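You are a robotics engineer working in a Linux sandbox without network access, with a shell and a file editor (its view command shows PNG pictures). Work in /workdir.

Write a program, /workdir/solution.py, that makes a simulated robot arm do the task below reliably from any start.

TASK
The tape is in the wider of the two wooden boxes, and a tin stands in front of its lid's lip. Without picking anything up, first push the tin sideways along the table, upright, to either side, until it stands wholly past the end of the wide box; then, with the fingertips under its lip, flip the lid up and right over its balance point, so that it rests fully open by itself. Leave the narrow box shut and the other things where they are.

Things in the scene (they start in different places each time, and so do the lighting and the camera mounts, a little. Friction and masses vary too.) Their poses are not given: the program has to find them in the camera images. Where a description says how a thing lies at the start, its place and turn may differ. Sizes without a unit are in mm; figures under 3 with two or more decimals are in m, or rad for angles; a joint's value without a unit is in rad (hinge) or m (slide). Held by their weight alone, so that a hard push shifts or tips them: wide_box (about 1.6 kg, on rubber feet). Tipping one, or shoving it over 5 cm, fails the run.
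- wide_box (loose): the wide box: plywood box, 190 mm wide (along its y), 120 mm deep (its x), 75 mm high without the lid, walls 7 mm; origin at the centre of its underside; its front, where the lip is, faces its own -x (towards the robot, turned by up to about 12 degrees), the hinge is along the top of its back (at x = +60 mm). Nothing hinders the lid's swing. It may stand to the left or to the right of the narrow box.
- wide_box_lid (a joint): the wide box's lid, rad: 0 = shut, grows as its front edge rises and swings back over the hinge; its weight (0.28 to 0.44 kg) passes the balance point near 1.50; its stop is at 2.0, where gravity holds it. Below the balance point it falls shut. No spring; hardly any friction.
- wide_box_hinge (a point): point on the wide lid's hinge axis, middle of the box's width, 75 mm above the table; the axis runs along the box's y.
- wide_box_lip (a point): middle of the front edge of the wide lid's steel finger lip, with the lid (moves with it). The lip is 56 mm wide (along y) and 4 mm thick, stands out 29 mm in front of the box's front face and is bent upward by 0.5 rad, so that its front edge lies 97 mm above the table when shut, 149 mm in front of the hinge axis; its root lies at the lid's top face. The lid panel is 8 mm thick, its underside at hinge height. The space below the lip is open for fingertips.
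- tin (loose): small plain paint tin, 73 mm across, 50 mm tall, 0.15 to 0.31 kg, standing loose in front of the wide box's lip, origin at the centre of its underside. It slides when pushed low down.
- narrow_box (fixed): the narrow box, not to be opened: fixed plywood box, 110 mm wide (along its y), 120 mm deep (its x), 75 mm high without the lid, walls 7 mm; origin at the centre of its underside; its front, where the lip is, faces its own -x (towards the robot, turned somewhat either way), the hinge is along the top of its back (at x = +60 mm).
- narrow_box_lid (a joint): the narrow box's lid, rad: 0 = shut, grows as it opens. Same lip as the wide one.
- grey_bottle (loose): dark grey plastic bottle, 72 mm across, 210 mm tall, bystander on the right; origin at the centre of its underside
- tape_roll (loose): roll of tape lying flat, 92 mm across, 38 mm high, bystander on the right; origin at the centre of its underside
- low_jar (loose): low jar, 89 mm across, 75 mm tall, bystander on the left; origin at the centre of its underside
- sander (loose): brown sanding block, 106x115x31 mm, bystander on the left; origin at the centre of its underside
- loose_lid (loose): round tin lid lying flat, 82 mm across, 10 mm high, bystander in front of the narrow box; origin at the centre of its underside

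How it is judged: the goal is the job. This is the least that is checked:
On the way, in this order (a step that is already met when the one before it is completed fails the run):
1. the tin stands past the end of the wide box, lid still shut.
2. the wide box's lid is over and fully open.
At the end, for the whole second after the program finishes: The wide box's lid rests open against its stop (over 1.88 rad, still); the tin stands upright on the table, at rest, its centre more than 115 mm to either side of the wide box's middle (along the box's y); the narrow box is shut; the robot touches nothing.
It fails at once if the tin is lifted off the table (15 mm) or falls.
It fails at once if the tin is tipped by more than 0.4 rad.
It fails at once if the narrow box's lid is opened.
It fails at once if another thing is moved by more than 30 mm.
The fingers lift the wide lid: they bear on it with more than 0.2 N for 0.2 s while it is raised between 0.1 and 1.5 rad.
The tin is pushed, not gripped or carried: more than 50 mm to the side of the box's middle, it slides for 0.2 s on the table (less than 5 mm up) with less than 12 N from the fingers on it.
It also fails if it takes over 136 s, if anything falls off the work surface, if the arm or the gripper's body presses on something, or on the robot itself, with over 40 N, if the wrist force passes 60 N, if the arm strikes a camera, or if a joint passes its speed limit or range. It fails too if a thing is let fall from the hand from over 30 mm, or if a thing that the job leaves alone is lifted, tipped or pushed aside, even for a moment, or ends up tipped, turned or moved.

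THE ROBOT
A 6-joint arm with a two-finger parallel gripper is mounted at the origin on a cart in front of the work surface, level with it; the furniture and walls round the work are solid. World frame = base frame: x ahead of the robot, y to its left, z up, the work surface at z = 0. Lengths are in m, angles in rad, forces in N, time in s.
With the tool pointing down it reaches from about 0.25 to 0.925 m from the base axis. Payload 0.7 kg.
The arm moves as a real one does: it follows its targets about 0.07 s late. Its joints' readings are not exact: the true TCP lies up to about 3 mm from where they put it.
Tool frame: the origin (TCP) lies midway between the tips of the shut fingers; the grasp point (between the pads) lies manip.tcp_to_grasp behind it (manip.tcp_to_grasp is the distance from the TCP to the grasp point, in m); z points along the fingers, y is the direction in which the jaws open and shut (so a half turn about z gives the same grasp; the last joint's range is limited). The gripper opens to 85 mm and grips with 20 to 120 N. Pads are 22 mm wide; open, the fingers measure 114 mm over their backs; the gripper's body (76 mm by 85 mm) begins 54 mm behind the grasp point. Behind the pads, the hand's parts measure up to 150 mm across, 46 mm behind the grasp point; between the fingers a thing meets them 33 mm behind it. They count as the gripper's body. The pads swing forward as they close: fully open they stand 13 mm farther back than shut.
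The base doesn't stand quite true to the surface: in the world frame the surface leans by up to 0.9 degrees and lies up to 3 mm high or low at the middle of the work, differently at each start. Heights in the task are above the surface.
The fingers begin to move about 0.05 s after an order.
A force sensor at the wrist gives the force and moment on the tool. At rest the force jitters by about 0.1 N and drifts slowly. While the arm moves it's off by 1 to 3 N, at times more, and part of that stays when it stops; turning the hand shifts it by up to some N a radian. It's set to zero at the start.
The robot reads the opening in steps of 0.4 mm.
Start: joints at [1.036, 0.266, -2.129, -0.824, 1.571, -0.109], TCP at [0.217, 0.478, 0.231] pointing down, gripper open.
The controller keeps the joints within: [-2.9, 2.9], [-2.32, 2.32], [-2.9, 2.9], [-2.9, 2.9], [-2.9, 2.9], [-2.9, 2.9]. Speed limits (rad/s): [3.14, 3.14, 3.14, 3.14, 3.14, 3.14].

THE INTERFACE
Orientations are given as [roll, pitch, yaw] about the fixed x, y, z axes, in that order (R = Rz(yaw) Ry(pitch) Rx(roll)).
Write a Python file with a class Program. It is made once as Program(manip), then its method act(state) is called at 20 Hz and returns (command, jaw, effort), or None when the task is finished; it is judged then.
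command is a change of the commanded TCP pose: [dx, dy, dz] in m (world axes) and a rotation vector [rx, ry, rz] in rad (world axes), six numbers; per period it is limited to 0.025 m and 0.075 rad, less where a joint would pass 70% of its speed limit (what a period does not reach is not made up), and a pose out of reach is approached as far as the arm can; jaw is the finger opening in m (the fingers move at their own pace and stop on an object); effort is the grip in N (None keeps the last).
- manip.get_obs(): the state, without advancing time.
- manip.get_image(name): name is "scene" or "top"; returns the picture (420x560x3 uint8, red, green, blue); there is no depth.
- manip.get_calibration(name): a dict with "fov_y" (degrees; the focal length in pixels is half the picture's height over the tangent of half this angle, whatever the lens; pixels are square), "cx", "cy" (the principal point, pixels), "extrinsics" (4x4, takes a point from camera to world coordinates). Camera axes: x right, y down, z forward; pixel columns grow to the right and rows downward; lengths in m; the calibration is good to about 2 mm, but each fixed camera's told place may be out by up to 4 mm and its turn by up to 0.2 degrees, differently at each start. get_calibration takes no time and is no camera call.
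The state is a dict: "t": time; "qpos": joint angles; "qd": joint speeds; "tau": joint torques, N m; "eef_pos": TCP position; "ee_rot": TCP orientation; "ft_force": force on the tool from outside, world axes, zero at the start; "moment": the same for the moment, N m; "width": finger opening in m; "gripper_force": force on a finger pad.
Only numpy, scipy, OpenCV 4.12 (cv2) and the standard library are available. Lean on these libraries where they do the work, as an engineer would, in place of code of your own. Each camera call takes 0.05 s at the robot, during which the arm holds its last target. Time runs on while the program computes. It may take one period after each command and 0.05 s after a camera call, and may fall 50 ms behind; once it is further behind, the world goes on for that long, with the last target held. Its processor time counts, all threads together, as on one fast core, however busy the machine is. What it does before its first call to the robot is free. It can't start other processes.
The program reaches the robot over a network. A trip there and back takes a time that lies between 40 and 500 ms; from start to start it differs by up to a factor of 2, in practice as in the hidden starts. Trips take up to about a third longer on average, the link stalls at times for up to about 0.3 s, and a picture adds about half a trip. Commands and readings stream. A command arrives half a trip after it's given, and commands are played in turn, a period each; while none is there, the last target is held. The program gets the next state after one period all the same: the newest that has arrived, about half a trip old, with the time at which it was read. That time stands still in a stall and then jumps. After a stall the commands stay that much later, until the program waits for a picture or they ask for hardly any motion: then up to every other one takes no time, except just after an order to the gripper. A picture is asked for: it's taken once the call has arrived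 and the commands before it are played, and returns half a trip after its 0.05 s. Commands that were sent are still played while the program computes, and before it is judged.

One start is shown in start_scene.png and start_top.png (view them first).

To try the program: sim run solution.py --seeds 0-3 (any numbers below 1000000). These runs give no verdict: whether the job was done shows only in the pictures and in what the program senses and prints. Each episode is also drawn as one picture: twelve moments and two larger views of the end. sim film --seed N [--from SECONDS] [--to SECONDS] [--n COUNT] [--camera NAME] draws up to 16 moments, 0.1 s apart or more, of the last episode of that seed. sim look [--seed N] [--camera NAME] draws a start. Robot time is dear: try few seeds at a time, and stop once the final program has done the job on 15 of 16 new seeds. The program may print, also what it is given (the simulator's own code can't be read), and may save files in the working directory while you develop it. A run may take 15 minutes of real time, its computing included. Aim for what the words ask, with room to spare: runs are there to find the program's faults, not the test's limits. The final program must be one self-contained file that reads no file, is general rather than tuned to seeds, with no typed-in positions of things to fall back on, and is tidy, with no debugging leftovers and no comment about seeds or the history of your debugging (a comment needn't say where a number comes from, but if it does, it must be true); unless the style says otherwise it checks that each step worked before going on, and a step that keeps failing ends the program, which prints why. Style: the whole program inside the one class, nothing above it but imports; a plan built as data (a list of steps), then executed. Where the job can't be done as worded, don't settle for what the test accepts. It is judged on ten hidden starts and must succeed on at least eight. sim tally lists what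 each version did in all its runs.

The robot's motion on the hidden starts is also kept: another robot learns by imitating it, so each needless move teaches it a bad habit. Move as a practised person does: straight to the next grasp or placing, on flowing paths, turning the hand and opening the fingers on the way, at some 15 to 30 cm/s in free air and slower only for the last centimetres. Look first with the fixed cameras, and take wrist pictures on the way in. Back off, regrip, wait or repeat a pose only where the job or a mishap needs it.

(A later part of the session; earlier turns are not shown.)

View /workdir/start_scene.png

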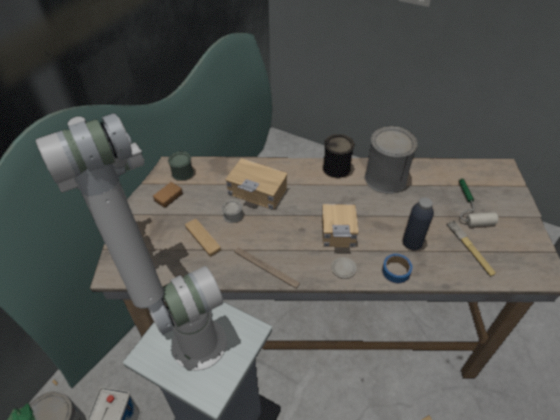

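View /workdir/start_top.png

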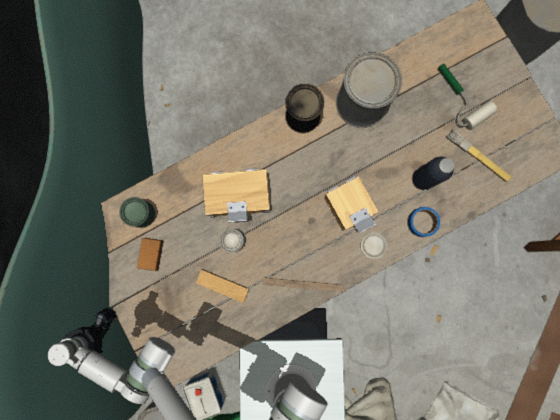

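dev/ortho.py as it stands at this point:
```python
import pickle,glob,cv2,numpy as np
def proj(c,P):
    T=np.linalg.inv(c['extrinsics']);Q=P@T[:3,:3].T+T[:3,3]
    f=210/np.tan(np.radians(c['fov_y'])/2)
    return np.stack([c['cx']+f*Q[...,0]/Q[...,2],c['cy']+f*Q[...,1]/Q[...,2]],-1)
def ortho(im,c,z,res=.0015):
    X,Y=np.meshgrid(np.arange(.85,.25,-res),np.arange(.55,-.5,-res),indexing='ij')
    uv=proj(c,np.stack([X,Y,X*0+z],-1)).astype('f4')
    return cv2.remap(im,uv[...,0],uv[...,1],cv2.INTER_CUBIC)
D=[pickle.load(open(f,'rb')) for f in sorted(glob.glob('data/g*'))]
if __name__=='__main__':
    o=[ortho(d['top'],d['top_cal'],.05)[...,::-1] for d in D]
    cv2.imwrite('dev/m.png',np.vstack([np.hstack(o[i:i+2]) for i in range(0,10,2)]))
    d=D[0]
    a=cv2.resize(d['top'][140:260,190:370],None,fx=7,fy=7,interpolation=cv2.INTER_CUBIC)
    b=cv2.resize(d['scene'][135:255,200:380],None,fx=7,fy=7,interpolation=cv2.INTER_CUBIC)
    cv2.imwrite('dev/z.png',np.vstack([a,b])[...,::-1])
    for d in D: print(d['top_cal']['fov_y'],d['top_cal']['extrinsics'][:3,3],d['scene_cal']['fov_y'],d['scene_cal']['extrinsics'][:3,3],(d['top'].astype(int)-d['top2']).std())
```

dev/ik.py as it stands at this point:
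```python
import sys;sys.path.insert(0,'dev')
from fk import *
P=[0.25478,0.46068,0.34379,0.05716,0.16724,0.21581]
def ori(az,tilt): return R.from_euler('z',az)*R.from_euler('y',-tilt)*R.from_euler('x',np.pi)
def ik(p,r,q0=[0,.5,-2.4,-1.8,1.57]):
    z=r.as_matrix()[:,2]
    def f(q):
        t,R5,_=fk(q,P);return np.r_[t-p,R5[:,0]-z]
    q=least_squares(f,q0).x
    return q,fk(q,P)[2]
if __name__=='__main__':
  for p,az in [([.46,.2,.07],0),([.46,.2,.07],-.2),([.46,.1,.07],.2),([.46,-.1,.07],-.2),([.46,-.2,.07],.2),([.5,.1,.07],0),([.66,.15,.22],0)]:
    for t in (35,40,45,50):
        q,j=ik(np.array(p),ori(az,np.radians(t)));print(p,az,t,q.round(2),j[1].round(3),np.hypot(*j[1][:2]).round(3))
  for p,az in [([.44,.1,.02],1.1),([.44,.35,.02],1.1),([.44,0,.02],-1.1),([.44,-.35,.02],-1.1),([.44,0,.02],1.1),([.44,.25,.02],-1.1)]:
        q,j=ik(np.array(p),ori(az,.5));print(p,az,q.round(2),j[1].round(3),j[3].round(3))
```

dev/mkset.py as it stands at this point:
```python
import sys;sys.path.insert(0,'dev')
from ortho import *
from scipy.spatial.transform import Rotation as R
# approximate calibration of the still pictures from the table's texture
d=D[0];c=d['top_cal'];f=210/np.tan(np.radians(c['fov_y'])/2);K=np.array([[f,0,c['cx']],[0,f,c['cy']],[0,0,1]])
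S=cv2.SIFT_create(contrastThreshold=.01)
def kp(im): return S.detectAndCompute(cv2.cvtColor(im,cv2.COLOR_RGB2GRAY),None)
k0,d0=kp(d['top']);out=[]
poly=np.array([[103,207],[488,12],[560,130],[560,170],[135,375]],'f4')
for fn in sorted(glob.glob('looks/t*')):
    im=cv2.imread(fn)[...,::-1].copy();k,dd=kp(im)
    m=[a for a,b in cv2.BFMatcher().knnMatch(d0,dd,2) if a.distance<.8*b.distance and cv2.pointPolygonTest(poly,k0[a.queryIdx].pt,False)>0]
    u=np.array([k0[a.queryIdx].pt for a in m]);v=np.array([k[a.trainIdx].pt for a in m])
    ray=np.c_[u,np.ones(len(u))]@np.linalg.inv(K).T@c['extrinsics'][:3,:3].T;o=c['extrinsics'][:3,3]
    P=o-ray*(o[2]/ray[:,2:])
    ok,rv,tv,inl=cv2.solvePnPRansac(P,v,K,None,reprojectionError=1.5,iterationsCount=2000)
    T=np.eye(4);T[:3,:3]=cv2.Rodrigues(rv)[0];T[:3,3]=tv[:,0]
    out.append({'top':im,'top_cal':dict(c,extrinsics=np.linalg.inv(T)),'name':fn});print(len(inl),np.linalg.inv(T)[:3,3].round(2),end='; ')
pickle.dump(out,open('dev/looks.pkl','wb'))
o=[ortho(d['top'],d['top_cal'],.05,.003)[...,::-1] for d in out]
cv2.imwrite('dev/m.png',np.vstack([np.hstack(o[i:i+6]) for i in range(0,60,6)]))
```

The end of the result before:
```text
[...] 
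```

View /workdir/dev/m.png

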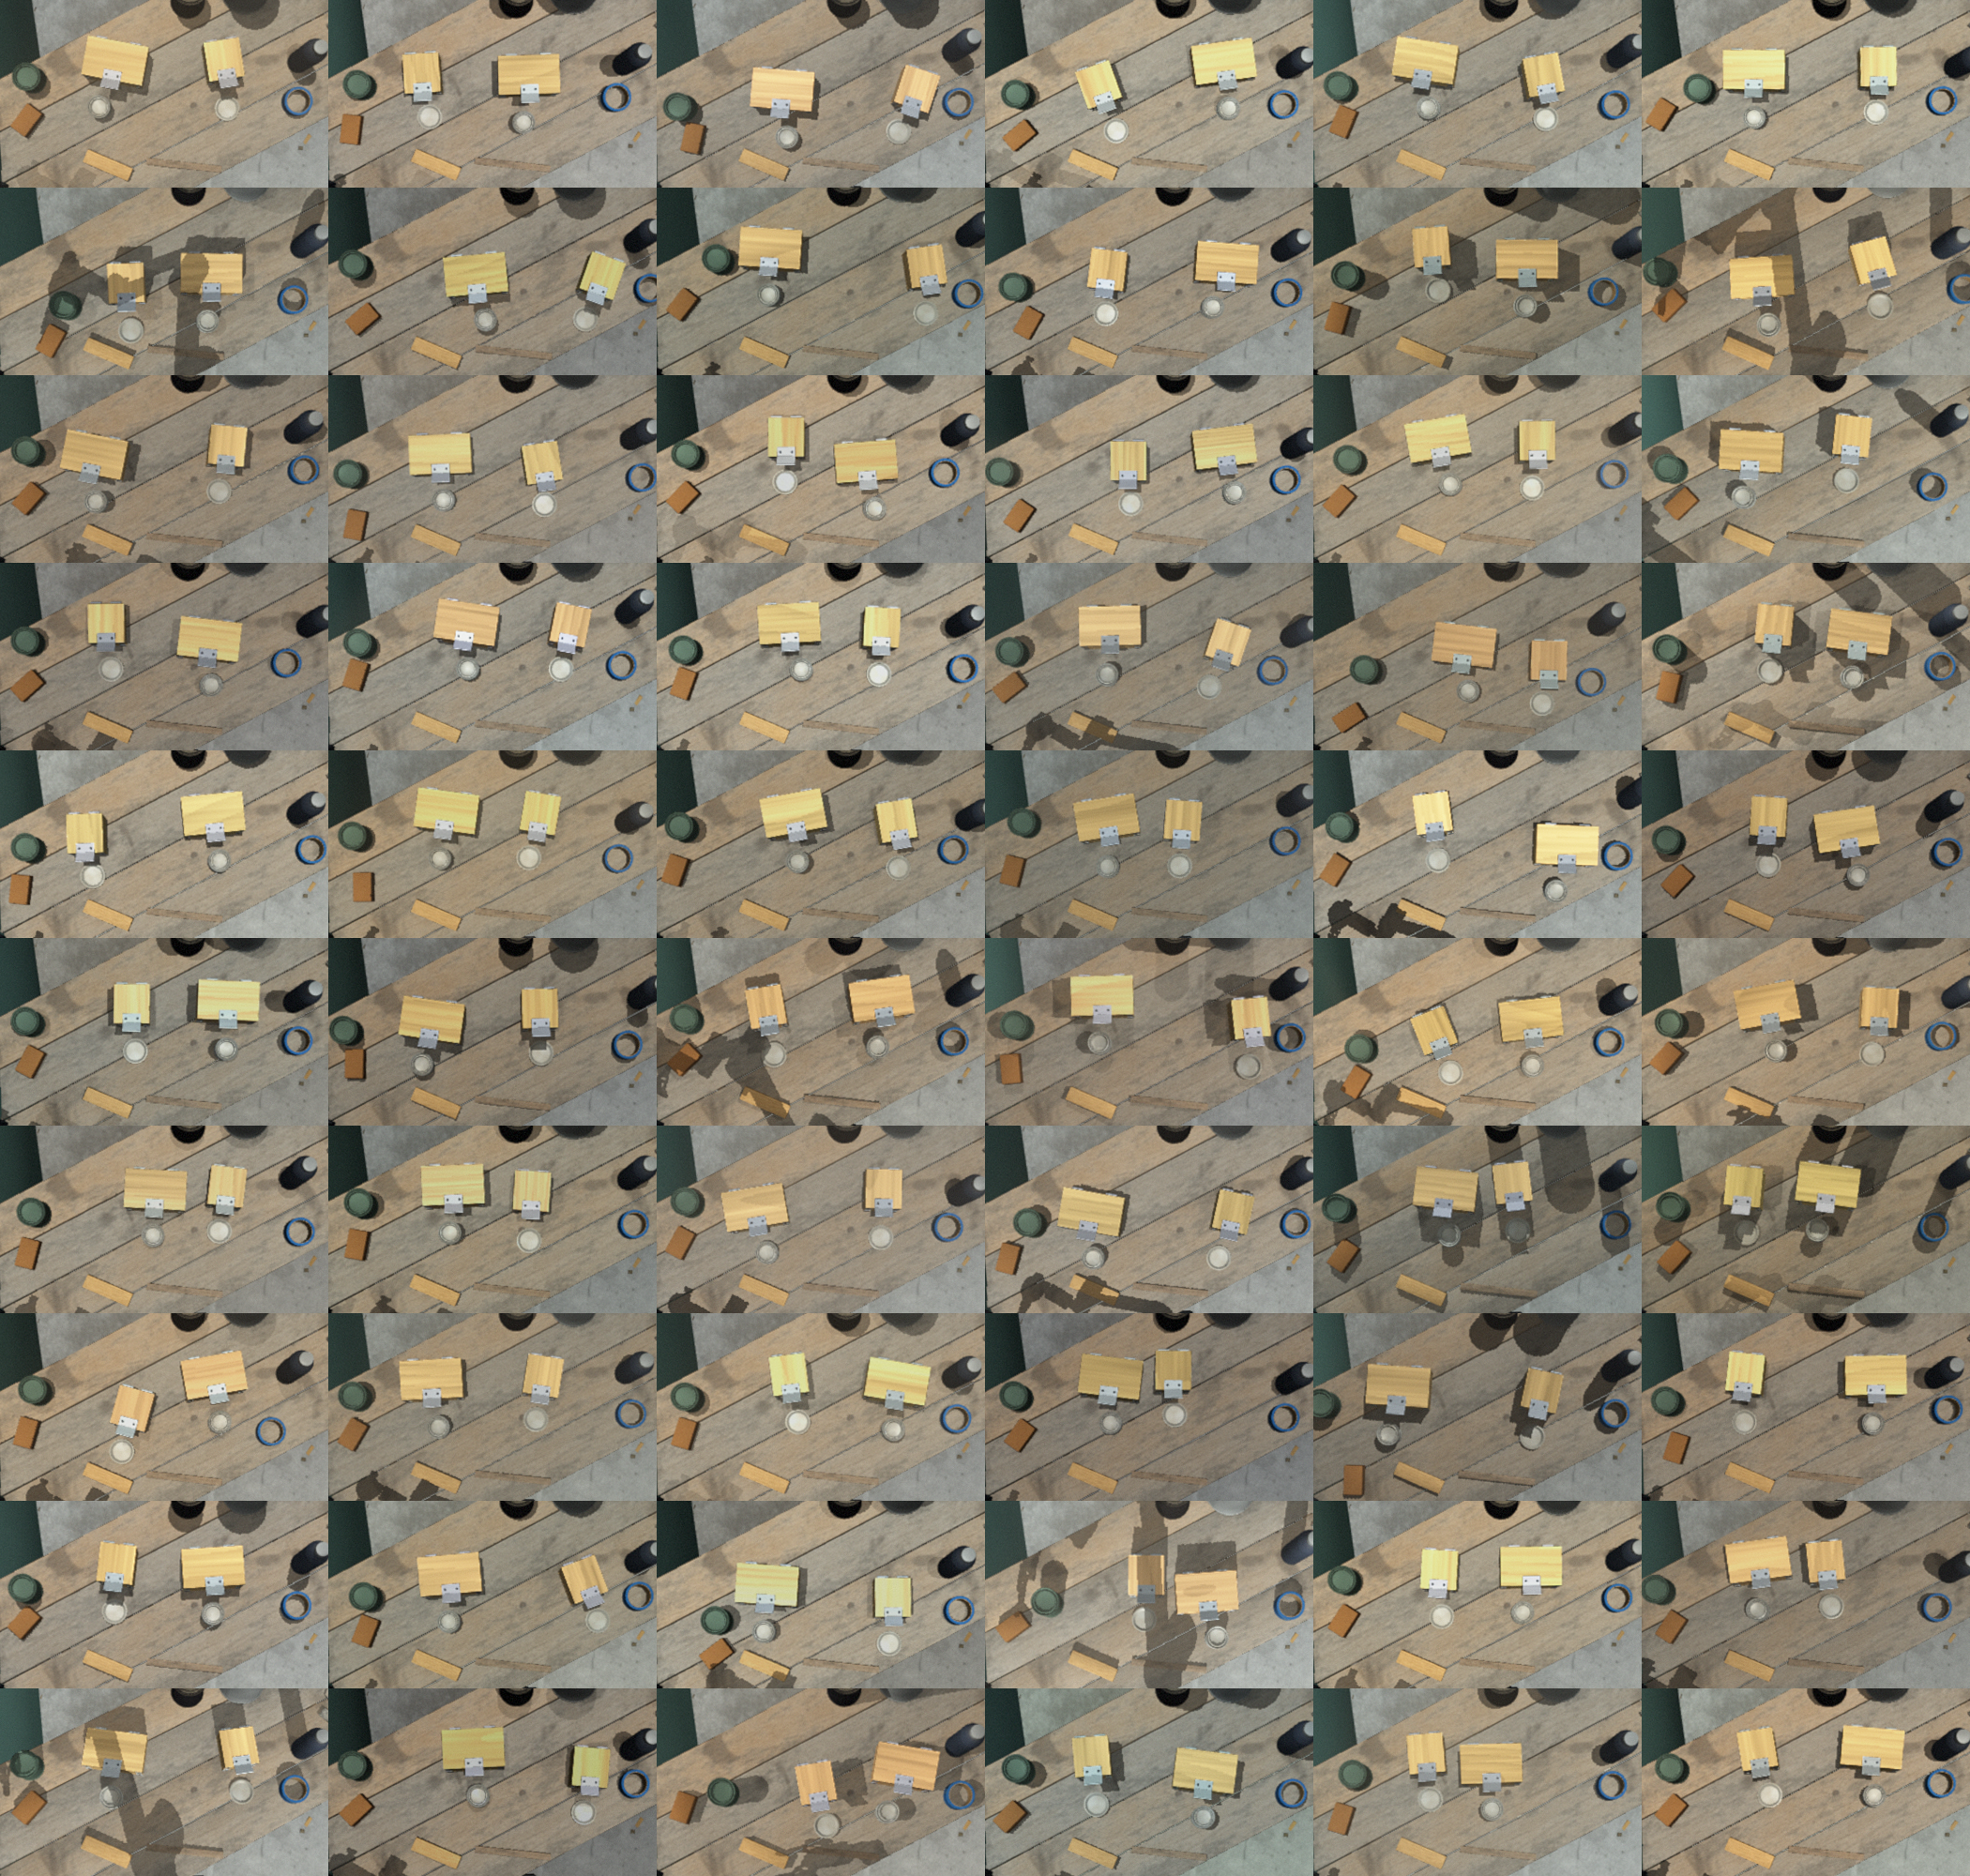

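```bash
cd /workdir; cat > dev/per.py <<'E'
import cv2
import numpy as np
from scipy import ndimage, optimize
class Per:
    BOX_DEPTH, WIDE, NARROW = 0.120, 0.190, 0.110
    LID_TOP=0.083
    LIP_WIDTH=.056
    LIP_EDGE=np.array([-0.089,0.097])
    TIN_RADIUS,TIN_HEIGHT=.0365,.05
    @staticmethod
    def project(cal, points):
        pose = np.asarray(cal["extrinsics"])
        q = (points - pose[:3, 3]) @ pose[:3, :3]
        focal = 210 / np.tan(np.radians(cal["fov_y"]) / 2)
        return (focal * q[..., :2] / q[..., 2:] + [cal["cx"], cal["cy"]]).astype(np.float32)
    def sample(self, view, points):
        image, cal = view
        uv = self.project(cal, points)
        return cv2.remap(image, uv, None, cv2.INTER_CUBIC, borderMode=cv2.BORDER_REPLICATE).clip(0,255)
    @staticmethod
    def grid(xs, ys, z):
        return np.stack(np.broadcast_arrays(xs[:, None], ys[None, :], z), -1)
    @staticmethod
    def place(box, points):
        c,s=np.cos(box[2]),np.sin(box[2])
        return np.asarray(points)@np.array([[c,s,0],[-s,c,0],[0,0,1]])+[box[0],box[1],0]
    @staticmethod
    def warmth(rgb):
        return np.log((rgb[...,0]+rgb[...,1])/2+4)-np.log(rgb[...,2]+4)
    def find_box(self, view, width, avoid=None):
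        cell=.004
        pts=self.grid(np.arange(.35,.9,cell),np.arange(-.56,.56,cell),self.LID_TOP)
        f=self.warmth(self.sample(view,pts))
        if avoid is not None:
            l=self.place([0,0,-avoid[2]],pts-[avoid[0],avoid[1],0])
            f[(abs(l[...,0])<.07)&(abs(l[...,1])<.105)]=np.median(f)
        f=np.maximum(f,np.percentile(f,30))
        r=np.arange(-32,33)*cell
        best=(-1,)
        for yaw in np.radians(np.arange(-40,41,4)):
            l=self.place([0,0,-yaw],self.grid(r,r,0.));x,y=l[...,0],abs(l[...,1])
            out=np.maximum(abs(x)-.06,y-width/2)
            lip=(y<.028)&(x<-.032)&(x>-.089)
            t=((out<0)&~lip).astype('f4')
            mask=((out<.02)|lip).astype('f4')
            k=(t-t.sum()/mask.sum())*mask
            k[lip]*=2; k-=mask*k.sum()/mask.sum()
            s=cv2.filter2D(f,-1,k/k[k>0].sum())
            i=np.unravel_index(s.argmax(),s.shape)
            if s[i]>best[0]: best=(s[i],np.r_[pts[i][:2],yaw])
        return best
    def refine_box(self,view,box,width,free=False):
        a,b,w=.06,width/2,.028
        z=self.LID_TOP
        segs=[((a,-b,z),(a,b,z),(1,0)),((-a,b,z),(a,b,z),(0,1)),((-a,-b,z),(a,-b,z),(0,-1)),((-a,w+.004,z),(-a,b,z),(-1,0)),((-a,-w-.004,z),(-a,-b,z),(-1,0))]
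        P=[];N=[]
        for p,q,n in segs:
            k=int(np.linalg.norm(np.subtract(p,q))/.003)
            P.append(np.linspace(p,q,k)[1:-1]);N.append(np.tile([*n,0],(k-2,1)))
        P=np.vstack(P);N=np.vstack(N)
        im=view[0]; y=cv2.GaussianBlur((im[...,0]+im[...,1])/2-.6*im[...,2],(0,0),.6)
        def cost(v):
            PP=P*[1+v[3]/60,1+v[4]/(b*1000),1] if free else P
            uv=self.project(view[1],self.place(box+v[:3]*[.001,.001,.01],np.stack([PP-N*.0025,PP+N*.0025])))
            i,o=ndimage.map_coordinates(y,[uv[...,1],uv[...,0]],order=1)
            return -np.mean(i-o)
        n=5 if free else 3
        r=optimize.minimize(cost,np.zeros(n),method='Nelder-Mead',options=dict(initial_simplex=np.vstack([np.zeros(n),3*np.eye(n)]),xatol=.1,fatol=.05))
        return box+r.x[:3]*[.001,.001,.01],r.x,-r.fun
    def find_round(self,view,centre,reach,z,radii):
        cell=.0015
        half=reach+radii[1]+.005
        r=np.arange(-half,half,cell)
        pts=self.grid(centre[0]+r,centre[1]+r,z)
        g=np.log(cv2.GaussianBlur(self.sample(view,pts).mean(2),(0,0),.8)+8)
        gx,gy=np.gradient(g)
        e=gx*gx+gy*gy+.015**2
        n=int(radii[1]/cell)+1
        X,Y=np.mgrid[-n:n+1,-n:n+1]*cell; rr=np.hypot(X,Y)+1e-9
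        w=((rr>radii[0])&(rr<radii[1]))/rr; w/=w.sum()
        s=cv2.filter2D((gx*gx-gy*gy)/e,-1,w*(X*X-Y*Y)/rr**2)+cv2.filter2D(2*gx*gy/e,-1,w*2*X*Y/rr**2)
        s[np.hypot(r[:,None],r[None])>reach]=-1
        i=np.unravel_index(s.argmax(),s.shape)
        far=np.linalg.norm(pts-pts[i],axis=-1)>.015
        return s[i],pts[i],s[far].max()
E
cat > dev/tp.py <<'E'
import sys,time;sys.path.insert(0,'dev')
from ortho import *
from per import *
np.set_printoptions(precision=3,suppress=True,linewidth=200)
L=D+pickle.load(open('dev/looks.pkl','rb'));p=Per();T=[]
for k,d in enumerate(L):
    v=(d['top'].astype('f4'),d['top_cal']);t0=time.process_time()
    s,b=p.find_box(v,.19);b2,dx,e=p.refine_box(v,b,.19)
    sn,nb=p.find_box(v,.11,b2)
    st,t,s2=p.find_round(v,p.place(b2,[-.145,0,0]),.055,.05,(.017,.038))
    sl,l,sl2=p.find_round(v,p.place(nb,[-.13,0,0]),.055,.01,(.026,.043))
    t1=time.process_time()-t0
    loc=lambda b,q:p.place([0,0,-b[2]],q-[b[0],b[1],0])[:2]
    print(k,'%.2f %.2f'%(s,sn),b2,dx.round(1),p.refine_box(v,b2,.19,True)[1][3:].round(1),'tin %.2f %.2f'%(st,s2),loc(b2,t),'lid %.2f %.2f'%(sl,sl2),loc(nb,l),'%.2f'%t1)
    if 'scene' in d:
        v2=(d['scene'].astype('f4'),d['scene_cal']);r=p.refine_box(v2,b2,.19,True);q=p.find_round(v2,t,.03,.05,(.017,.038));print('     scene',r[1].round(1),q[0].round(2),q[2].round(2),(q[1]-t)*1000)
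    pts=p.place(b2,p.grid(np.arange(.08,-.21,-.001),np.arange(.11,-.11,-.001),.05)); im=p.sample(v,pts).astype('u1')
    px=lambda q:tuple(int(x) for x in ((.11-loc(b2,q)[1])*1000,(.08-loc(b2,q)[0])*1000))
    o=v[1]['extrinsics'][:3,3]
    for q in p.place(b2,[[a,c,.083] for a in(-.06,.06) for c in (-.095,.095)]+[[-.089,c,.097] for c in(-.028,.028)]):
        cv2.circle(im,px(o+(q-o)*(o[2]-.05)/(o[2]-q[2])),2,(255,0,0),-1)
    cv2.circle(im,px(t),42,(0,255,0));cv2.circle(im,px(t),1,(255,0,0));cv2.putText(im,str(k),(3,285),0,.6,(255,255,0));T.append(im[...,::-1])
cv2.imwrite('dev/m.png',np.vstack([np.hstack(T[i:i+10]) for i in range(0,70,10)]))
E
python3 dev/tp.py
```

View /workdir/dev/m.png

```text
0 0.25 0.30 [ 0.643  0.146 -0.197] [0.9 2.1 1.2] [1.2 1.6] tin 0.51 0.37 [-0.138  0.018] lid 0.22 0.15 [-0.146 -0.011] 0.11
     scene [-1.3  2.8 -1.   2.5  3.7] 0.46 0.24 [-8.5  0.5  0. ]
1 0.28 0.32 [ 0.624 -0.172  0.18 ] [ 2.  -0.3 -2.9] [0.6 0.7] tin 0.47 0.30 [-0.149  0.017] lid 0.53 0.25 [-0.131 -0.007] 0.10
     scene [ 3.4 -4.5 -0.1  1.7  1.1] 0.45 0.27 [ 0.5 -5.5  0. ]
2 0.23 0.27 [ 0.625  0.179 -0.165] [2.7 2.7 4.5] [1.1 1.7] tin 0.57 0.32 [-0.141  0.002] lid 0.19 0.16 [-0.147 -0.016] 0.10
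     scene [-3.1  6.9 -1.2  3.1  3.9] 0.48 0.24 [-7.   3.5  0. ]
3 0.31 0.29 [ 0.622 -0.167  0.033] [-0.2 -2.7 -3.7] [1.  0.8] tin 0.46 0.27 [-0.146 -0.006] lid 0.73 0.36 [-0.132 -0.003] 0.10
     scene [-1.   1.7  0.7  2.8  1.2] 0.46 0.28 [-11.5  -2.5   0. ]
4 0.23 0.29 [ 0.648  0.171 -0.172] [1.8 3.4 3.8] [0.3 0.3] tin 0.52 0.36 [-0.142  0.023] lid 0.23 0.17 [-0.136 -0.036] 0.10
     scene [ 0.8  3.  -0.   1.5  2.5] 0.51 0.29 [-7. -1.  0.]
5 0.24 0.30 [ 0.613 -0.181 -0.09 ] [-0.5 -1.2 -2. ] [0.4 0.1] tin 0.47 0.35 [-0.137  0.011] lid 0.18 0.16 [-0.164 -0.007] 0.10
     scene [-0.7 -1.2  0.1  1.9  1.5] 0.51 0.34 [-7.  -5.5  0. ]
6 0.26 0.30 [ 0.596  0.165 -0.049] [1.8 0.5 2.1] [0.7 0.6] tin 0.47 0.36 [-0.149 -0.028] lid 0.68 0.30 [-0.142 -0.   ] 0.10
     scene [ 4.6  5.1 -0.5  1.6  2.5] 0.49 0.23 [2. 2. 0.]
7 0.31 0.30 [ 0.594 -0.109 -0.108] [-0.1 -0.9 -3.9] [0.9 0.5] tin 0.44 0.30 [-0.144 -0.011] lid 0.66 0.28 [-0.14   0.002] 0.10
     scene [-5.9 -1.7 -0.8  2.3  1.9] 0.52 0.26 [-11.5  -5.5   0. ]
8 0.24 0.29 [0.588 0.209 0.113] [2.4 1.4 4.3] [0.4 0.5] tin 0.51 0.36 [-0.141 -0.018] lid 0.20 0.14 [-0.125 -0.031] 0.10
     scene [ 7.2  1.7 -0.2  2.4  1.6] 0.5 0.26 [-1. -1.  0.]
9 0.21 0.30 [ 0.648 -0.126  0.109] [ 2.1 -2.4 -3.1] [0.9 0.8] tin 0.54 0.40 [-0.146 -0.002] lid 0.21 0.16 [-0.153  0.002] 0.10
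     scene [-4.6  2.3  0.1  2.5  1.6] 0.53 0.29 [-8.5  0.5  0. ]
10 0.22 0.25 [ 0.649  0.179 -0.189] [-0.8 -0.8  2.1] [1.3 1.4] tin 0.54 0.29 [-0.148  0.028] lid 0.22 0.21 [-0.08   0.023] 0.10
11 0.30 0.29 [ 0.608 -0.088  0.025] [ 1.5  0.4 -4.5] [0.7 0.8] tin 0.49 0.34 [-0.147  0.019] lid 0.18 0.17 [-0.174  0.026] 0.11
12 0.24 0.24 [ 0.563  0.146 -0.084] [ 0.7 -1.9 -1.5] [1.5 1.7] tin 0.56 0.36 [-0.149 -0.025] lid 0.58 0.28 [-0.142  0.005] 0.10
13 0.23 0.27 [ 0.649 -0.208  0.14 ] [-1.5  0.1  0. ] [1.1 0.9] tin 0.45 0.27 [-0.144 -0.001] lid 0.72 0.34 [-0.147  0.004] 0.10
14 0.27 0.31 [ 0.651  0.189 -0.153] [1.4 4.9 5.6] [1.  1.5] tin 0.45 0.27 [-0.142 -0.024] lid 0.71 0.32 [-0.132  0.01 ] 0.10
15 0.20 0.28 [ 0.623  0.187 -0.005] [ 5.2 -0.6  6.5] [1.2 1.5] tin 0.52 0.40 [-0.146  0.002] lid 0.20 0.16 [-0.161 -0.009] 0.10
16 0.30 0.32 [ 0.574 -0.123 -0.005] [-0.3  0.9  6.4] [1.3 1.3] tin 0.59 0.28 [-0.147  0.01 ] lid 0.60 0.34 [-0.147  0.003] 0.10
17 0.34 0.30 [0.569 0.078 0.092] [-0.5  1.9  2.2] [1.3 1.8] tin 0.48 0.32 [-0.144 -0.017] lid 0.54 0.28 [-0.142 -0.005] 0.10
18 0.29 0.30 [ 0.652  0.184 -0.065] [ 1.7 -0.2  0.4] [0.7 1.2] tin 0.59 0.41 [-0.142 -0.   ] lid 0.56 0.22 [-0.144  0.005] 0.10
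19 0.31 0.33 [ 0.606 -0.217 -0.07 ] [ 0.1 -0.8  0. ] [1.  0.8] tin 0.43 0.27 [-0.138  0.029] lid 0.70 0.30 [-0.136 -0.006] 0.10
20 0.31 0.29 [ 0.618 -0.13  -0.002] [-0.1 -1.6 -7.1] [0.4 1.2] tin 0.58 0.28 [-0.145 -0.001] lid 0.62 0.40 [-0.134 -0.002] 0.10
21 0.31 0.29 [0.568 0.169 0.065] [ 2.   4.7 -0.5] [2.8 3.9] tin 0.57 0.31 [-0.152 -0.014] lid 0.12 0.11 [-0.113 -0.002] 0.10
22 0.27 0.31 [ 0.593  0.244 -0.199] [2.5 4.4 1.1] [1.1 1.8] tin 0.48 0.20 [-0.143 -0.029] lid 0.22 0.21 [-0.08   0.021] 0.10
23 0.25 0.29 [0.594 0.19  0.042] [-0.3  1.6 -2.8] [1.2 1.8] tin 0.52 0.34 [-0.141 -0.001] lid 0.73 0.30 [-0.127  0.011] 0.10
24 0.29 0.30 [ 0.572 -0.115  0.08 ] [-2.2  1.   1. ] [0.9 0.4] tin 0.41 0.25 [-0.149 -0.021] lid 0.27 0.26 [-0.15  -0.036] 0.10
25 0.26 0.30 [ 0.617 -0.21   0.124] [-0.8 -1.9 -1.6] [0.6 0.1] tin 0.36 0.29 [-0.144 -0.02 ] lid 0.69 0.32 [-0.132 -0.009] 0.10
26 0.22 0.28 [0.643 0.149 0.176] [1.  1.2 3.7] [1.  0.8] tin 0.44 0.24 [-0.146 -0.01 ] lid 0.20 0.16 [-0.135 -0.047] 0.11
27 0.30 0.34 [ 0.605  0.198 -0.058] [2.9 5.9 1.1] [1.8 3.1] tin 0.49 0.29 [-0.142  0.024] lid 0.60 0.36 [-0.136 -0.005] 0.10
28 0.30 0.30 [ 0.603 -0.115 -0.116] [0.8 0.6 2.4] [0.8 0.9] tin 0.46 0.27 [-0.14  -0.026] lid 0.25 0.19 [-0.078  0.019] 0.10
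29 0.27 0.29 [ 0.654  0.106 -0.147] [-0.2  2.5 -0.7] [1. 1.] tin 0.53 0.38 [-0.139 -0.024] lid 0.20 0.15 [-0.175  0.006] 0.10
30 0.28 0.30 [0.652 0.125 0.058] [ 1.7  0.9 -1.2] [1.  0.7] tin 0.50 0.35 [-0.143 -0.028] lid 0.20 0.15 [-0.154  0.005] 0.10
31 0.23 0.26 [0.644 0.149 0.026] [ 1.5  1.1 -4.4] [1.2 1. ] tin 0.51 0.33 [-0.148  0.015] lid 0.20 0.14 [-0.134 -0.048] 0.10
32 0.28 0.33 [ 0.584  0.068 -0.119] [ 1.8 -0.1  2. ] [0.9 0.8] tin 0.50 0.35 [-0.139 -0.028] lid 0.20 0.19 [-0.146 -0.03 ] 0.10
33 0.29 0.28 [ 0.626 -0.142 -0.127] [-0.4 -1.5  1.2] [1.1 1.6] tin 0.57 0.28 [-0.142 -0.002] lid 0.19 0.16 [-0.136  0.033] 0.10
34 0.27 0.25 [ 0.643 -0.128  0.096] [1.  0.4 2.7] [1.1 0.8] tin 0.43 0.29 [-0.148 -0.011] lid 0.66 0.31 [-0.13  -0.015] 0.10
35 0.24 0.28 [ 0.652  0.169 -0.133] [1.7 0.8 0.7] [0.9 1.2] tin 0.50 0.36 [-0.148  0.005] lid 0.65 0.33 [-0.139  0.013] 0.10
36 0.25 0.29 [0.645 0.111 0.186] [ 2.9 -0.6 -2.3] [1.3 1.5] tin 0.49 0.34 [-0.149  0.015] lid 0.19 0.14 [-0.143  0.015] 0.11
37 0.31 0.35 [0.631 0.159 0.16 ] [ 1.5 -1.1  2. ] [0.9 0.9] tin 0.39 0.19 [-0.149  0.024] lid 0.65 0.29 [-0.138 -0.003] 0.11
38 0.22 0.28 [ 0.546 -0.253 -0.044] [ 0.5 -0.8  2.6] [1.5 1.9] tin 0.51 0.42 [-0.145  0.021] lid 0.21 0.15 [-0.119 -0.054] 0.11
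39 0.33 0.33 [ 0.595 -0.101  0.155] [ 1.3 -0.8  1.6] [0.6 0.9] tin 0.53 0.34 [-0.148 -0.018] lid 0.58 0.31 [-0.147 -0.004] 0.11
40 0.21 0.30 [ 0.645 -0.175 -0.039] [-0.8 -2.8  3.1] [1.1 0.6] tin 0.56 0.32 [-0.147 -0.002] lid 0.23 0.17 [-0.147 -0.02 ] 0.11
41 0.31 0.35 [ 0.585  0.215 -0.145] [-0.8 -0.6 -0.5] [1.2 1.6] tin 0.54 0.31 [-0.142  0.017] lid 0.50 0.30 [-0.131 -0.004] 0.11
42 0.29 0.30 [ 0.653 -0.164  0.149] [-1.   0.1  0.9] [1.  0.9] tin 0.54 0.26 [-0.144  0.03 ] lid 0.18 0.15 [-0.16  -0.046] 0.11
43 0.20 0.26 [0.662 0.174 0.027] [ 4.3  2.1 -4.3] [1.  2.1] tin 0.51 0.30 [-0.145  0.019] lid 0.12 0.12 [-0.155  0.049] 0.11
44 0.31 0.35 [ 0.588 -0.142  0.11 ] [ 2.1 -1.7 -3. ] [1.  0.7] tin 0.52 0.35 [-0.145  0.007] lid 0.66 0.30 [-0.141  0.004] 0.11
45 0.28 0.30 [0.632 0.146 0.189] [ 1.9 -1.6 -2. ] [0.9 1.1] tin 0.57 0.25 [-0.142  0.001] lid 0.55 0.32 [-0.139  0.004] 0.11
46 0.24 0.28 [ 0.641  0.053 -0.055] [-0.5  0.9  1.5] [0.7 1. ] tin 0.45 0.33 [-0.14   0.001] lid 0.23 0.15 [-0.13   0.024] 0.11
47 0.19 0.23 [ 0.497  0.515 -0.161] [ 18.9   6.6 -16.1] [  3.6 -24.6] tin 0.20 0.18 [-0.196 -0.01 ] lid 0.68 0.32 [-0.152 -0.007] 0.11
48 0.23 0.26 [0.586 0.232 0.168] [-0.3  0.5  2.9] [1.1 1.7] tin 0.47 0.25 [-0.141 -0.01 ] lid 0.19 0.14 [-0.082  0.025] 0.11
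49 0.26 0.29 [ 0.571  0.206 -0.171] [1.  2.1 3.9] [1.2 1.7] tin 0.55 0.31 [-0.14  -0.025] lid 0.68 0.31 [-0.146  0.005] 0.11
50 0.28 0.31 [ 0.644  0.125 -0.111] [1.7 1.  2.9] [0.5 1.6] tin 0.39 0.21 [-0.141 -0.023] lid 0.42 0.23 [-0.146 -0.   ] 0.11
51 0.32 0.29 [ 0.657 -0.044 -0.132] [-1.1  0.2  0.7] [1.1 1.6] tin 0.38 0.28 [-0.146  0.013] lid 0.42 0.26 [-0.138 -0.013] 0.11
52 0.24 0.28 [ 0.647 -0.131  0.179] [ 0.6 -2.6 -3. ] [1.  0.6] tin 0.39 0.23 [-0.143  0.004] lid 0.22 0.15 [-0.155  0.001] 0.11
53 0.26 0.31 [0.635 0.217 0.055] [ 1.2  1.2 -1.5] [0.8 1.8] tin 0.49 0.36 [-0.148 -0.011] lid 0.57 0.24 [-0.134 -0.002] 0.11
54 0.23 0.28 [ 0.628 -0.213 -0.169] [ 2.  -0.6 -3. ] [1.  0.5] tin 0.47 0.35 [-0.148 -0.021] lid 0.16 0.14 [-0.154  0.005] 0.10
55 0.31 0.34 [ 0.641  0.147 -0.12 ] [-0.6  2.9  2. ] [0.7 0.6] tin 0.46 0.30 [-0.139 -0.013] lid 0.69 0.31 [-0.131 -0.001] 0.10
56 0.25 0.30 [ 0.614  0.275 -0.071] [-0.1 -0.8 -0.1] [1.6 2.7] tin 0.51 0.32 [-0.153  0.027] lid 0.45 0.26 [-0.142 -0.007] 0.11
57 0.29 0.26 [ 0.647 -0.192  0.016] [ 0.7 -0.1 -5.3] [0.8 0.5] tin 0.50 0.38 [-0.147  0.007] lid 0.18 0.17 [-0.167 -0.009] 0.11
58 0.31 0.30 [ 0.634 -0.127  0.064] [ 0.1  0.7 -0.6] [1.2 1.3] tin 0.55 0.33 [-0.145  0.007] lid 0.20 0.19 [-0.152 -0.032] 0.11
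59 0.28 0.29 [0.611 0.159 0.093] [0.9 2.8 2.4] [1.  1.5] tin 0.46 0.30 [-0.147  0.021] lid 0.57 0.24 [-0.136 -0.003] 0.11
60 0.24 0.15 [0.347 0.304 0.466] [-6.6 -0.1  4.7] [-3.4 -7.9] tin 0.19 0.17 [-0.178 -0.041] lid 0.67 0.28 [-0.144  0.009] 0.10
61 0.24 0.27 [ 0.555 -0.154  0.074] [-2.6  1.9  0.4] [2.2 0.6] tin 0.59 0.34 [-0.14  -0.026] lid 0.49 0.27 [-0.134  0.011] 0.11
62 0.25 0.31 [ 0.636 -0.142  0.013] [-2.  -1.8 -5.7] [0.7 0.3] tin 0.40 0.24 [-0.141  0.025] lid 0.19 0.19 [-0.162 -0.027] 0.11
63 0.26 0.33 [0.655 0.174 0.139] [ 1.3  2.4 -0.1] [1.3 1.8] tin 0.47 0.32 [-0.149  0.03 ] lid 0.67 0.32 [-0.134 -0.002] 0.11
64 0.29 0.30 [ 0.654  0.179 -0.132] [ 0.  -0.5  0.7] [-0.9 -0.2] tin 0.42 0.22 [-0.15  0.  ] lid 0.14 0.10 [-0.1    0.001] 0.11
65 0.32 0.31 [0.654 0.086 0.05 ] [-0.3  1.7 -2. ] [0.9 0.9] tin 0.51 0.30 [-0.146 -0.005] lid 0.25 0.20 [-0.08   0.021] 0.11
66 0.28 0.31 [ 0.599 -0.241 -0.171] [ 1.1 -1.1 -3.2] [1.1 2.1] tin 0.54 0.26 [-0.148  0.025] lid 0.60 0.39 [-0.137 -0.014] 0.11
67 0.31 0.30 [ 0.583 -0.149 -0.126] [ 1.  -1.2  1.3] [0.9 0.8] tin 0.47 0.36 [-0.142 -0.018] lid 0.21 0.16 [-0.132 -0.046] 0.11
68 0.32 0.28 [ 0.607 -0.017  0.039] [ 0.5 -1.1 -3.1] [0.9 1.2] tin 0.43 0.30 [-0.141  0.004] lid 0.57 0.29 [-0.138  0.009] 0.11
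69 0.28 0.30 [ 0.656 -0.182 -0.089] [-1.8 -2.1 -1.9] [1. 1.] tin 0.50 0.39 [-0.145 -0.023] lid 0.26 0.20 [-0.081  0.022] 0.11
```

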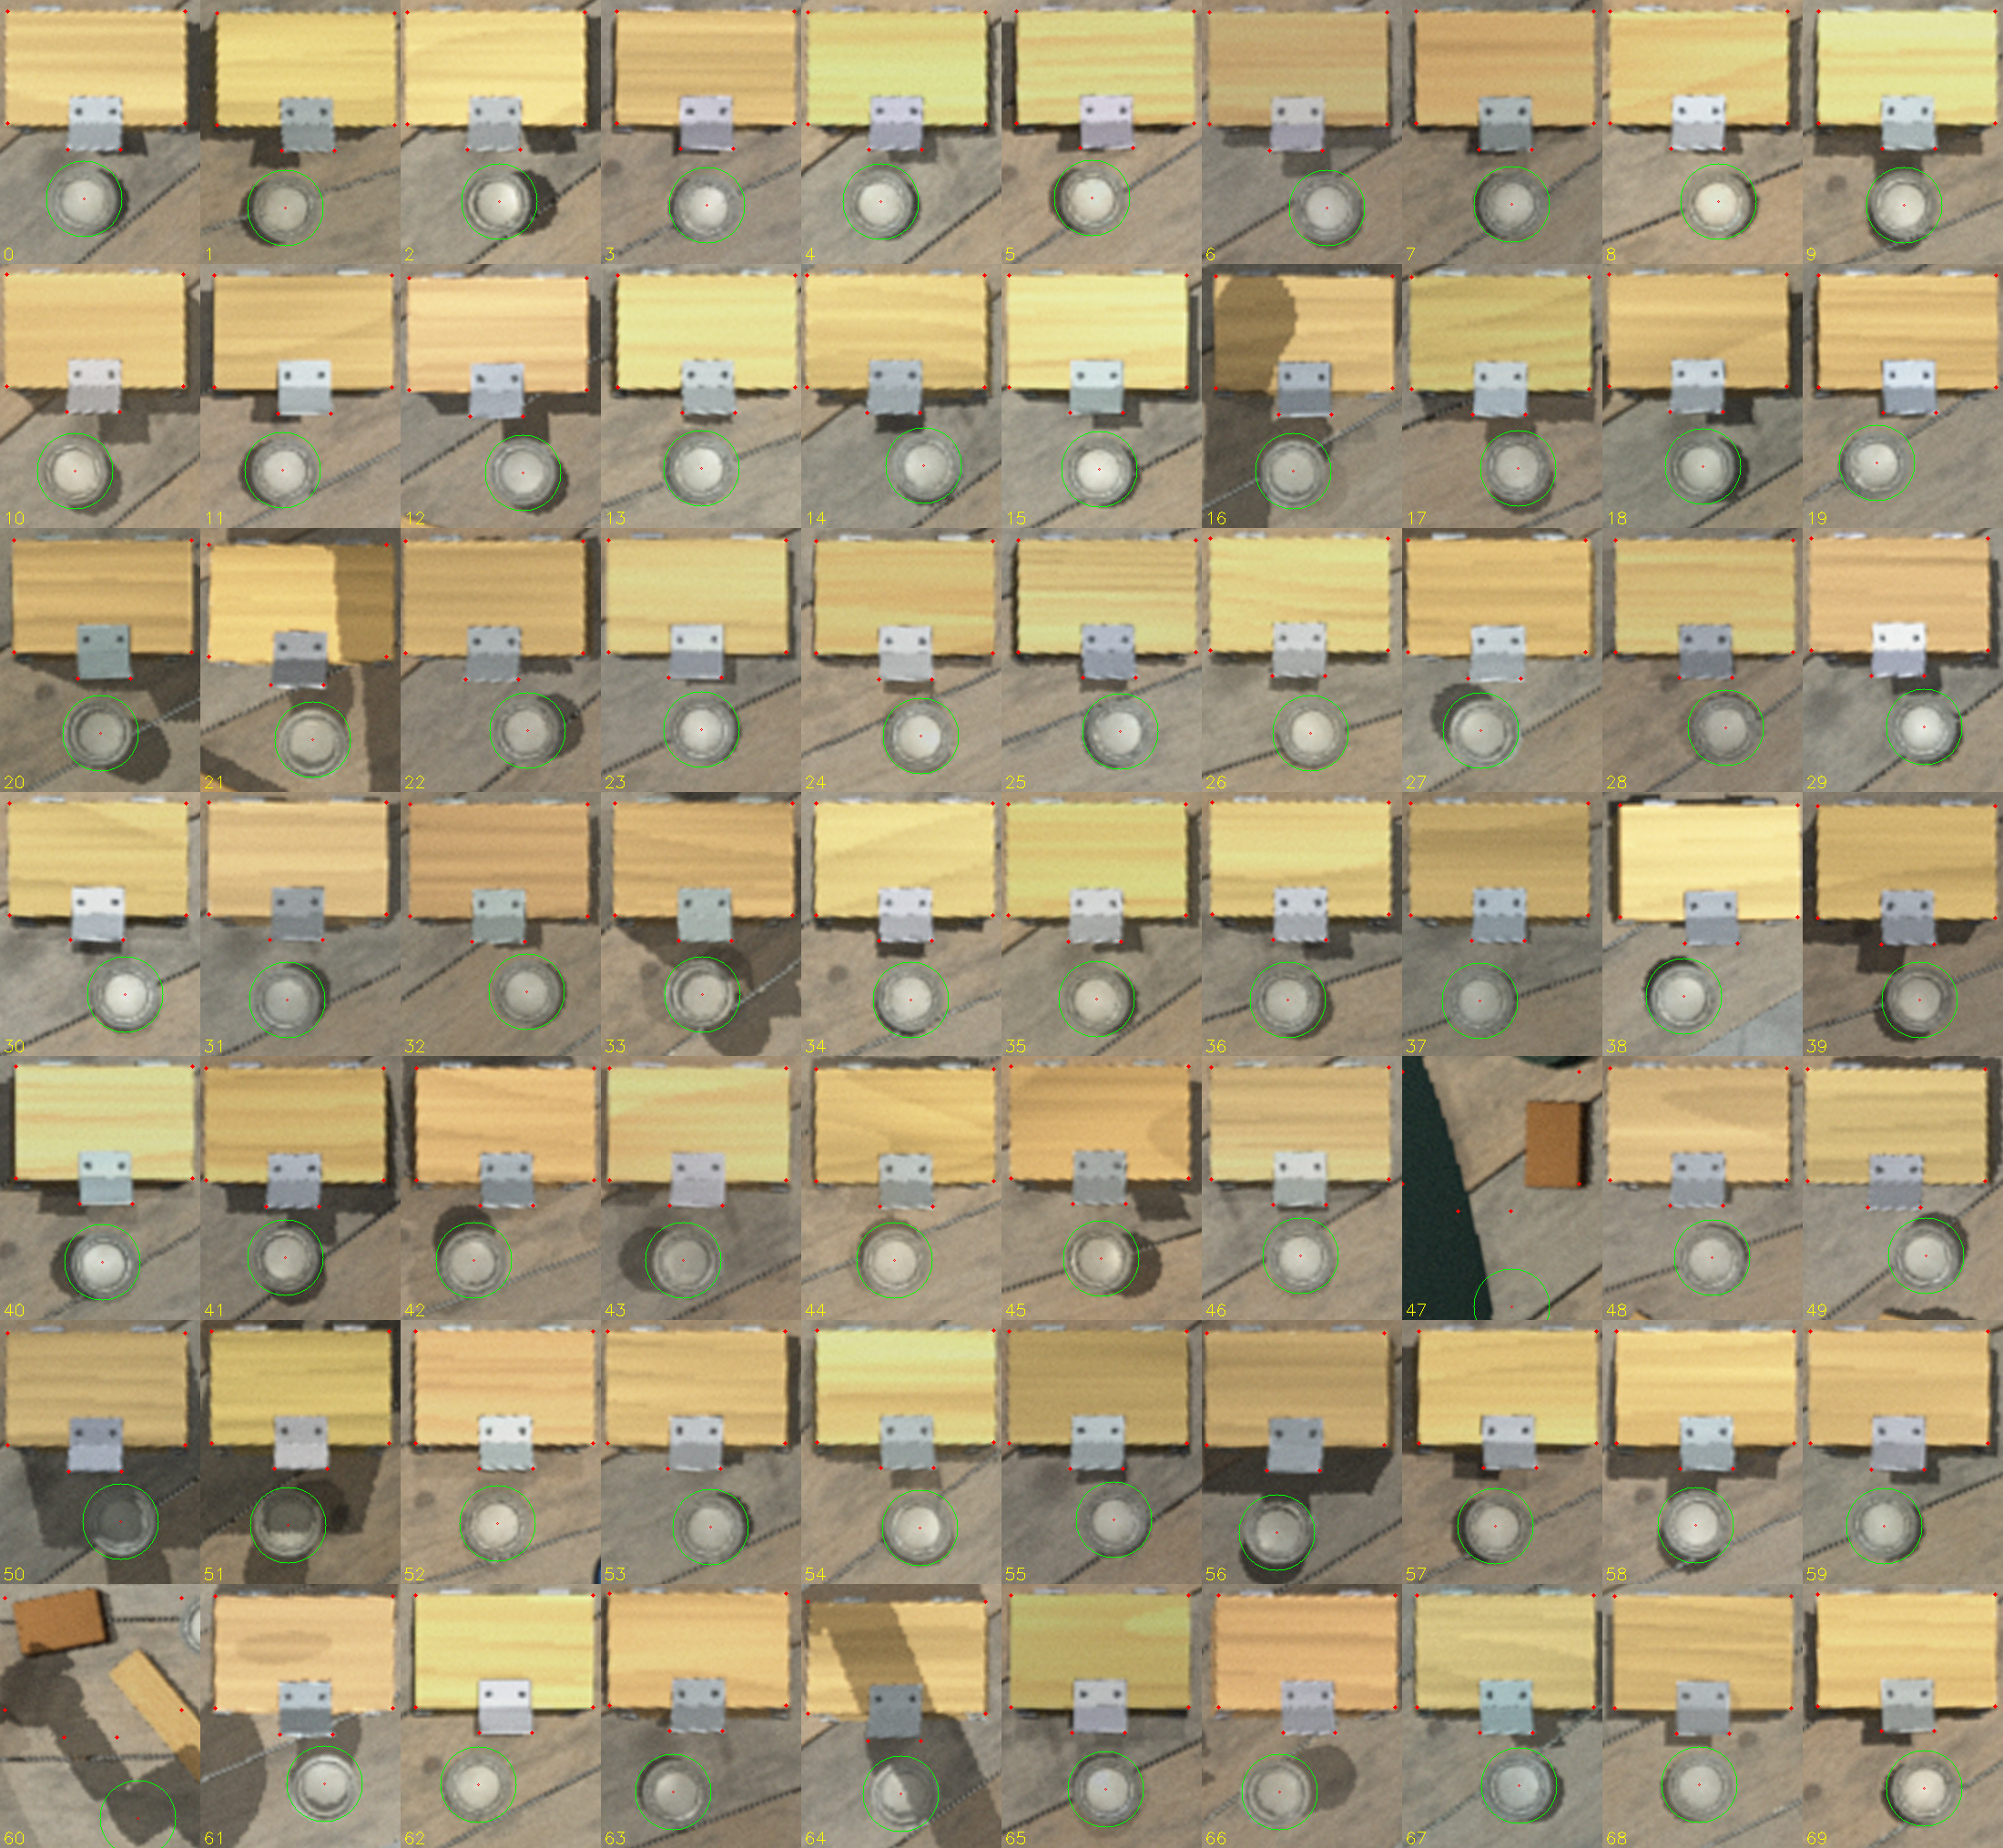

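```bash
cd /workdir; cat > dev/col.py <<'E'
import sys,time;sys.path.insert(0,'dev')
from ortho import *
from per import *
L=D+pickle.load(open('dev/looks.pkl','rb'));p=Per();T=[]
for k in [0,1,6,8,16,20,21,38,47,50,60,61]:
    d=L[k];v=(d['top'].astype('f4'),d['top_cal'])
    pts=p.grid(np.arange(.8,.2,-.004),np.arange(.6,-.6,-.004),.02)
    im=p.sample(v,pts);l=np.log(cv2.GaussianBlur(im,(0,0),1.2)+4)
    a=l[...,0]-l[...,2];b=l[...,0]-l[...,1];c=l[...,1]-l[...,2]
    f=lambda x,s:cv2.applyColorMap(np.clip(128+(x-np.median(x[40:110,50:250]))*s,0,255).astype('u1'),cv2.COLORMAP_JET)
    T.append(np.hstack([im[...,::-1].astype('u1'),f(a,128/.4),f(b,128/.2),f(c,128/.4)]))
cv2.imwrite('dev/m.png',np.vstack(T))
E
python3 dev/col.py
```

View /workdir/dev/m.png

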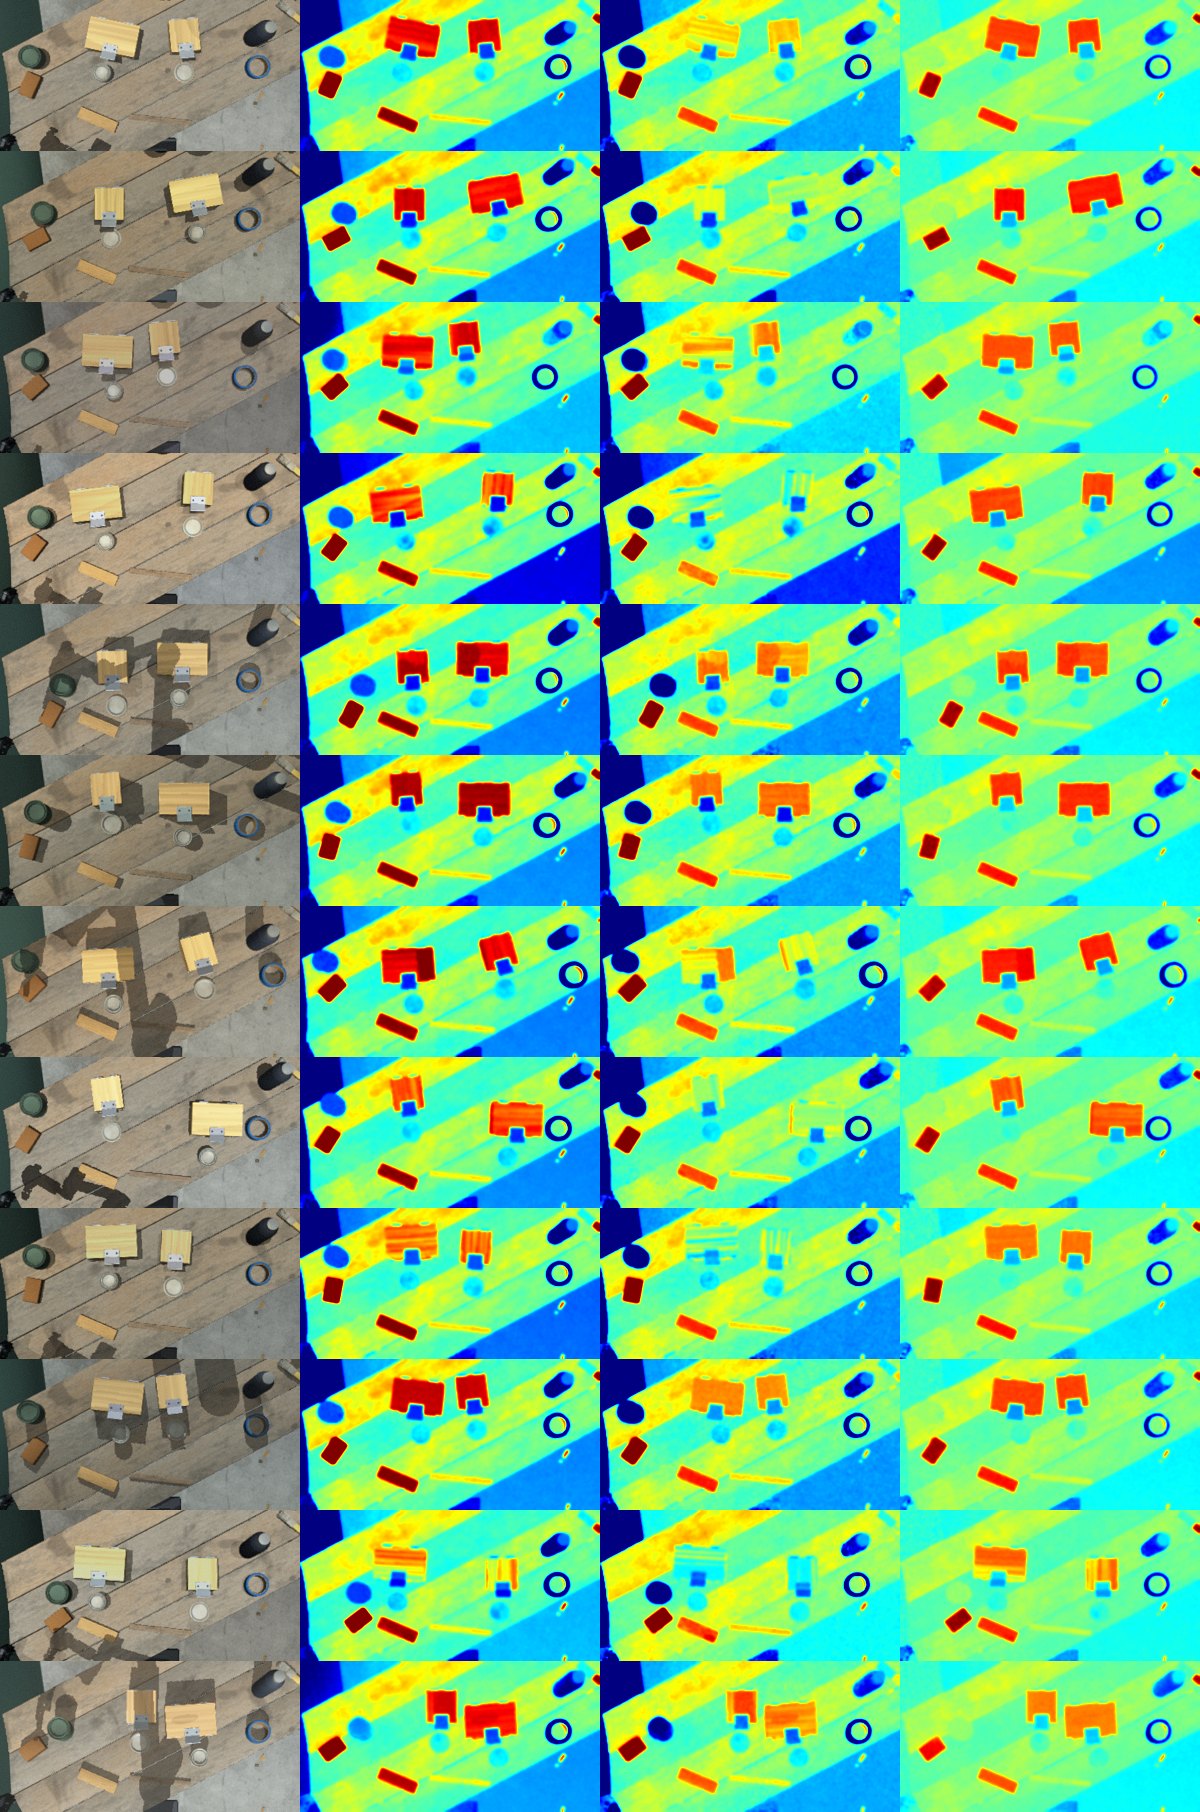

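```bash
cd /workdir; cat > dev/t.py <<'E'
import sys;sys.path.insert(0,'dev')
from ik import *
from scipy.optimize import brentq
for z in (.016,.055,.10,.15):
  print(z,[(r,round(min(np.degrees(brentq(lambda t:ik(np.array([r,0,z]),ori(az,t))[0][3]+2.78,0,1.2)) for az in(-.15,0,.15)))) for r in (.4,.43,.46,.49,.52,.55,.58)])
E
python3 dev/t.py
```

```text
0.016 [(0.4, 17), (0.43, 22), (0.46, 27), (0.49, 31), (0.52, 36), (0.55, 40), (0.58, 45)]
0.055 [(0.4, 20), (0.43, 24), (0.46, 29), (0.49, 33), (0.52, 38), (0.55, 42), (0.58, 47)]
0.1 [(0.4, 23), (0.43, 27), (0.46, 32), (0.49, 36), (0.52, 41), (0.55, 45), (0.58, 49)]
0.15 [(0.4, 28), (0.43, 32), (0.46, 36), (0.49, 40), (0.52, 44), (0.55, 48), (0.58, 53)]
```

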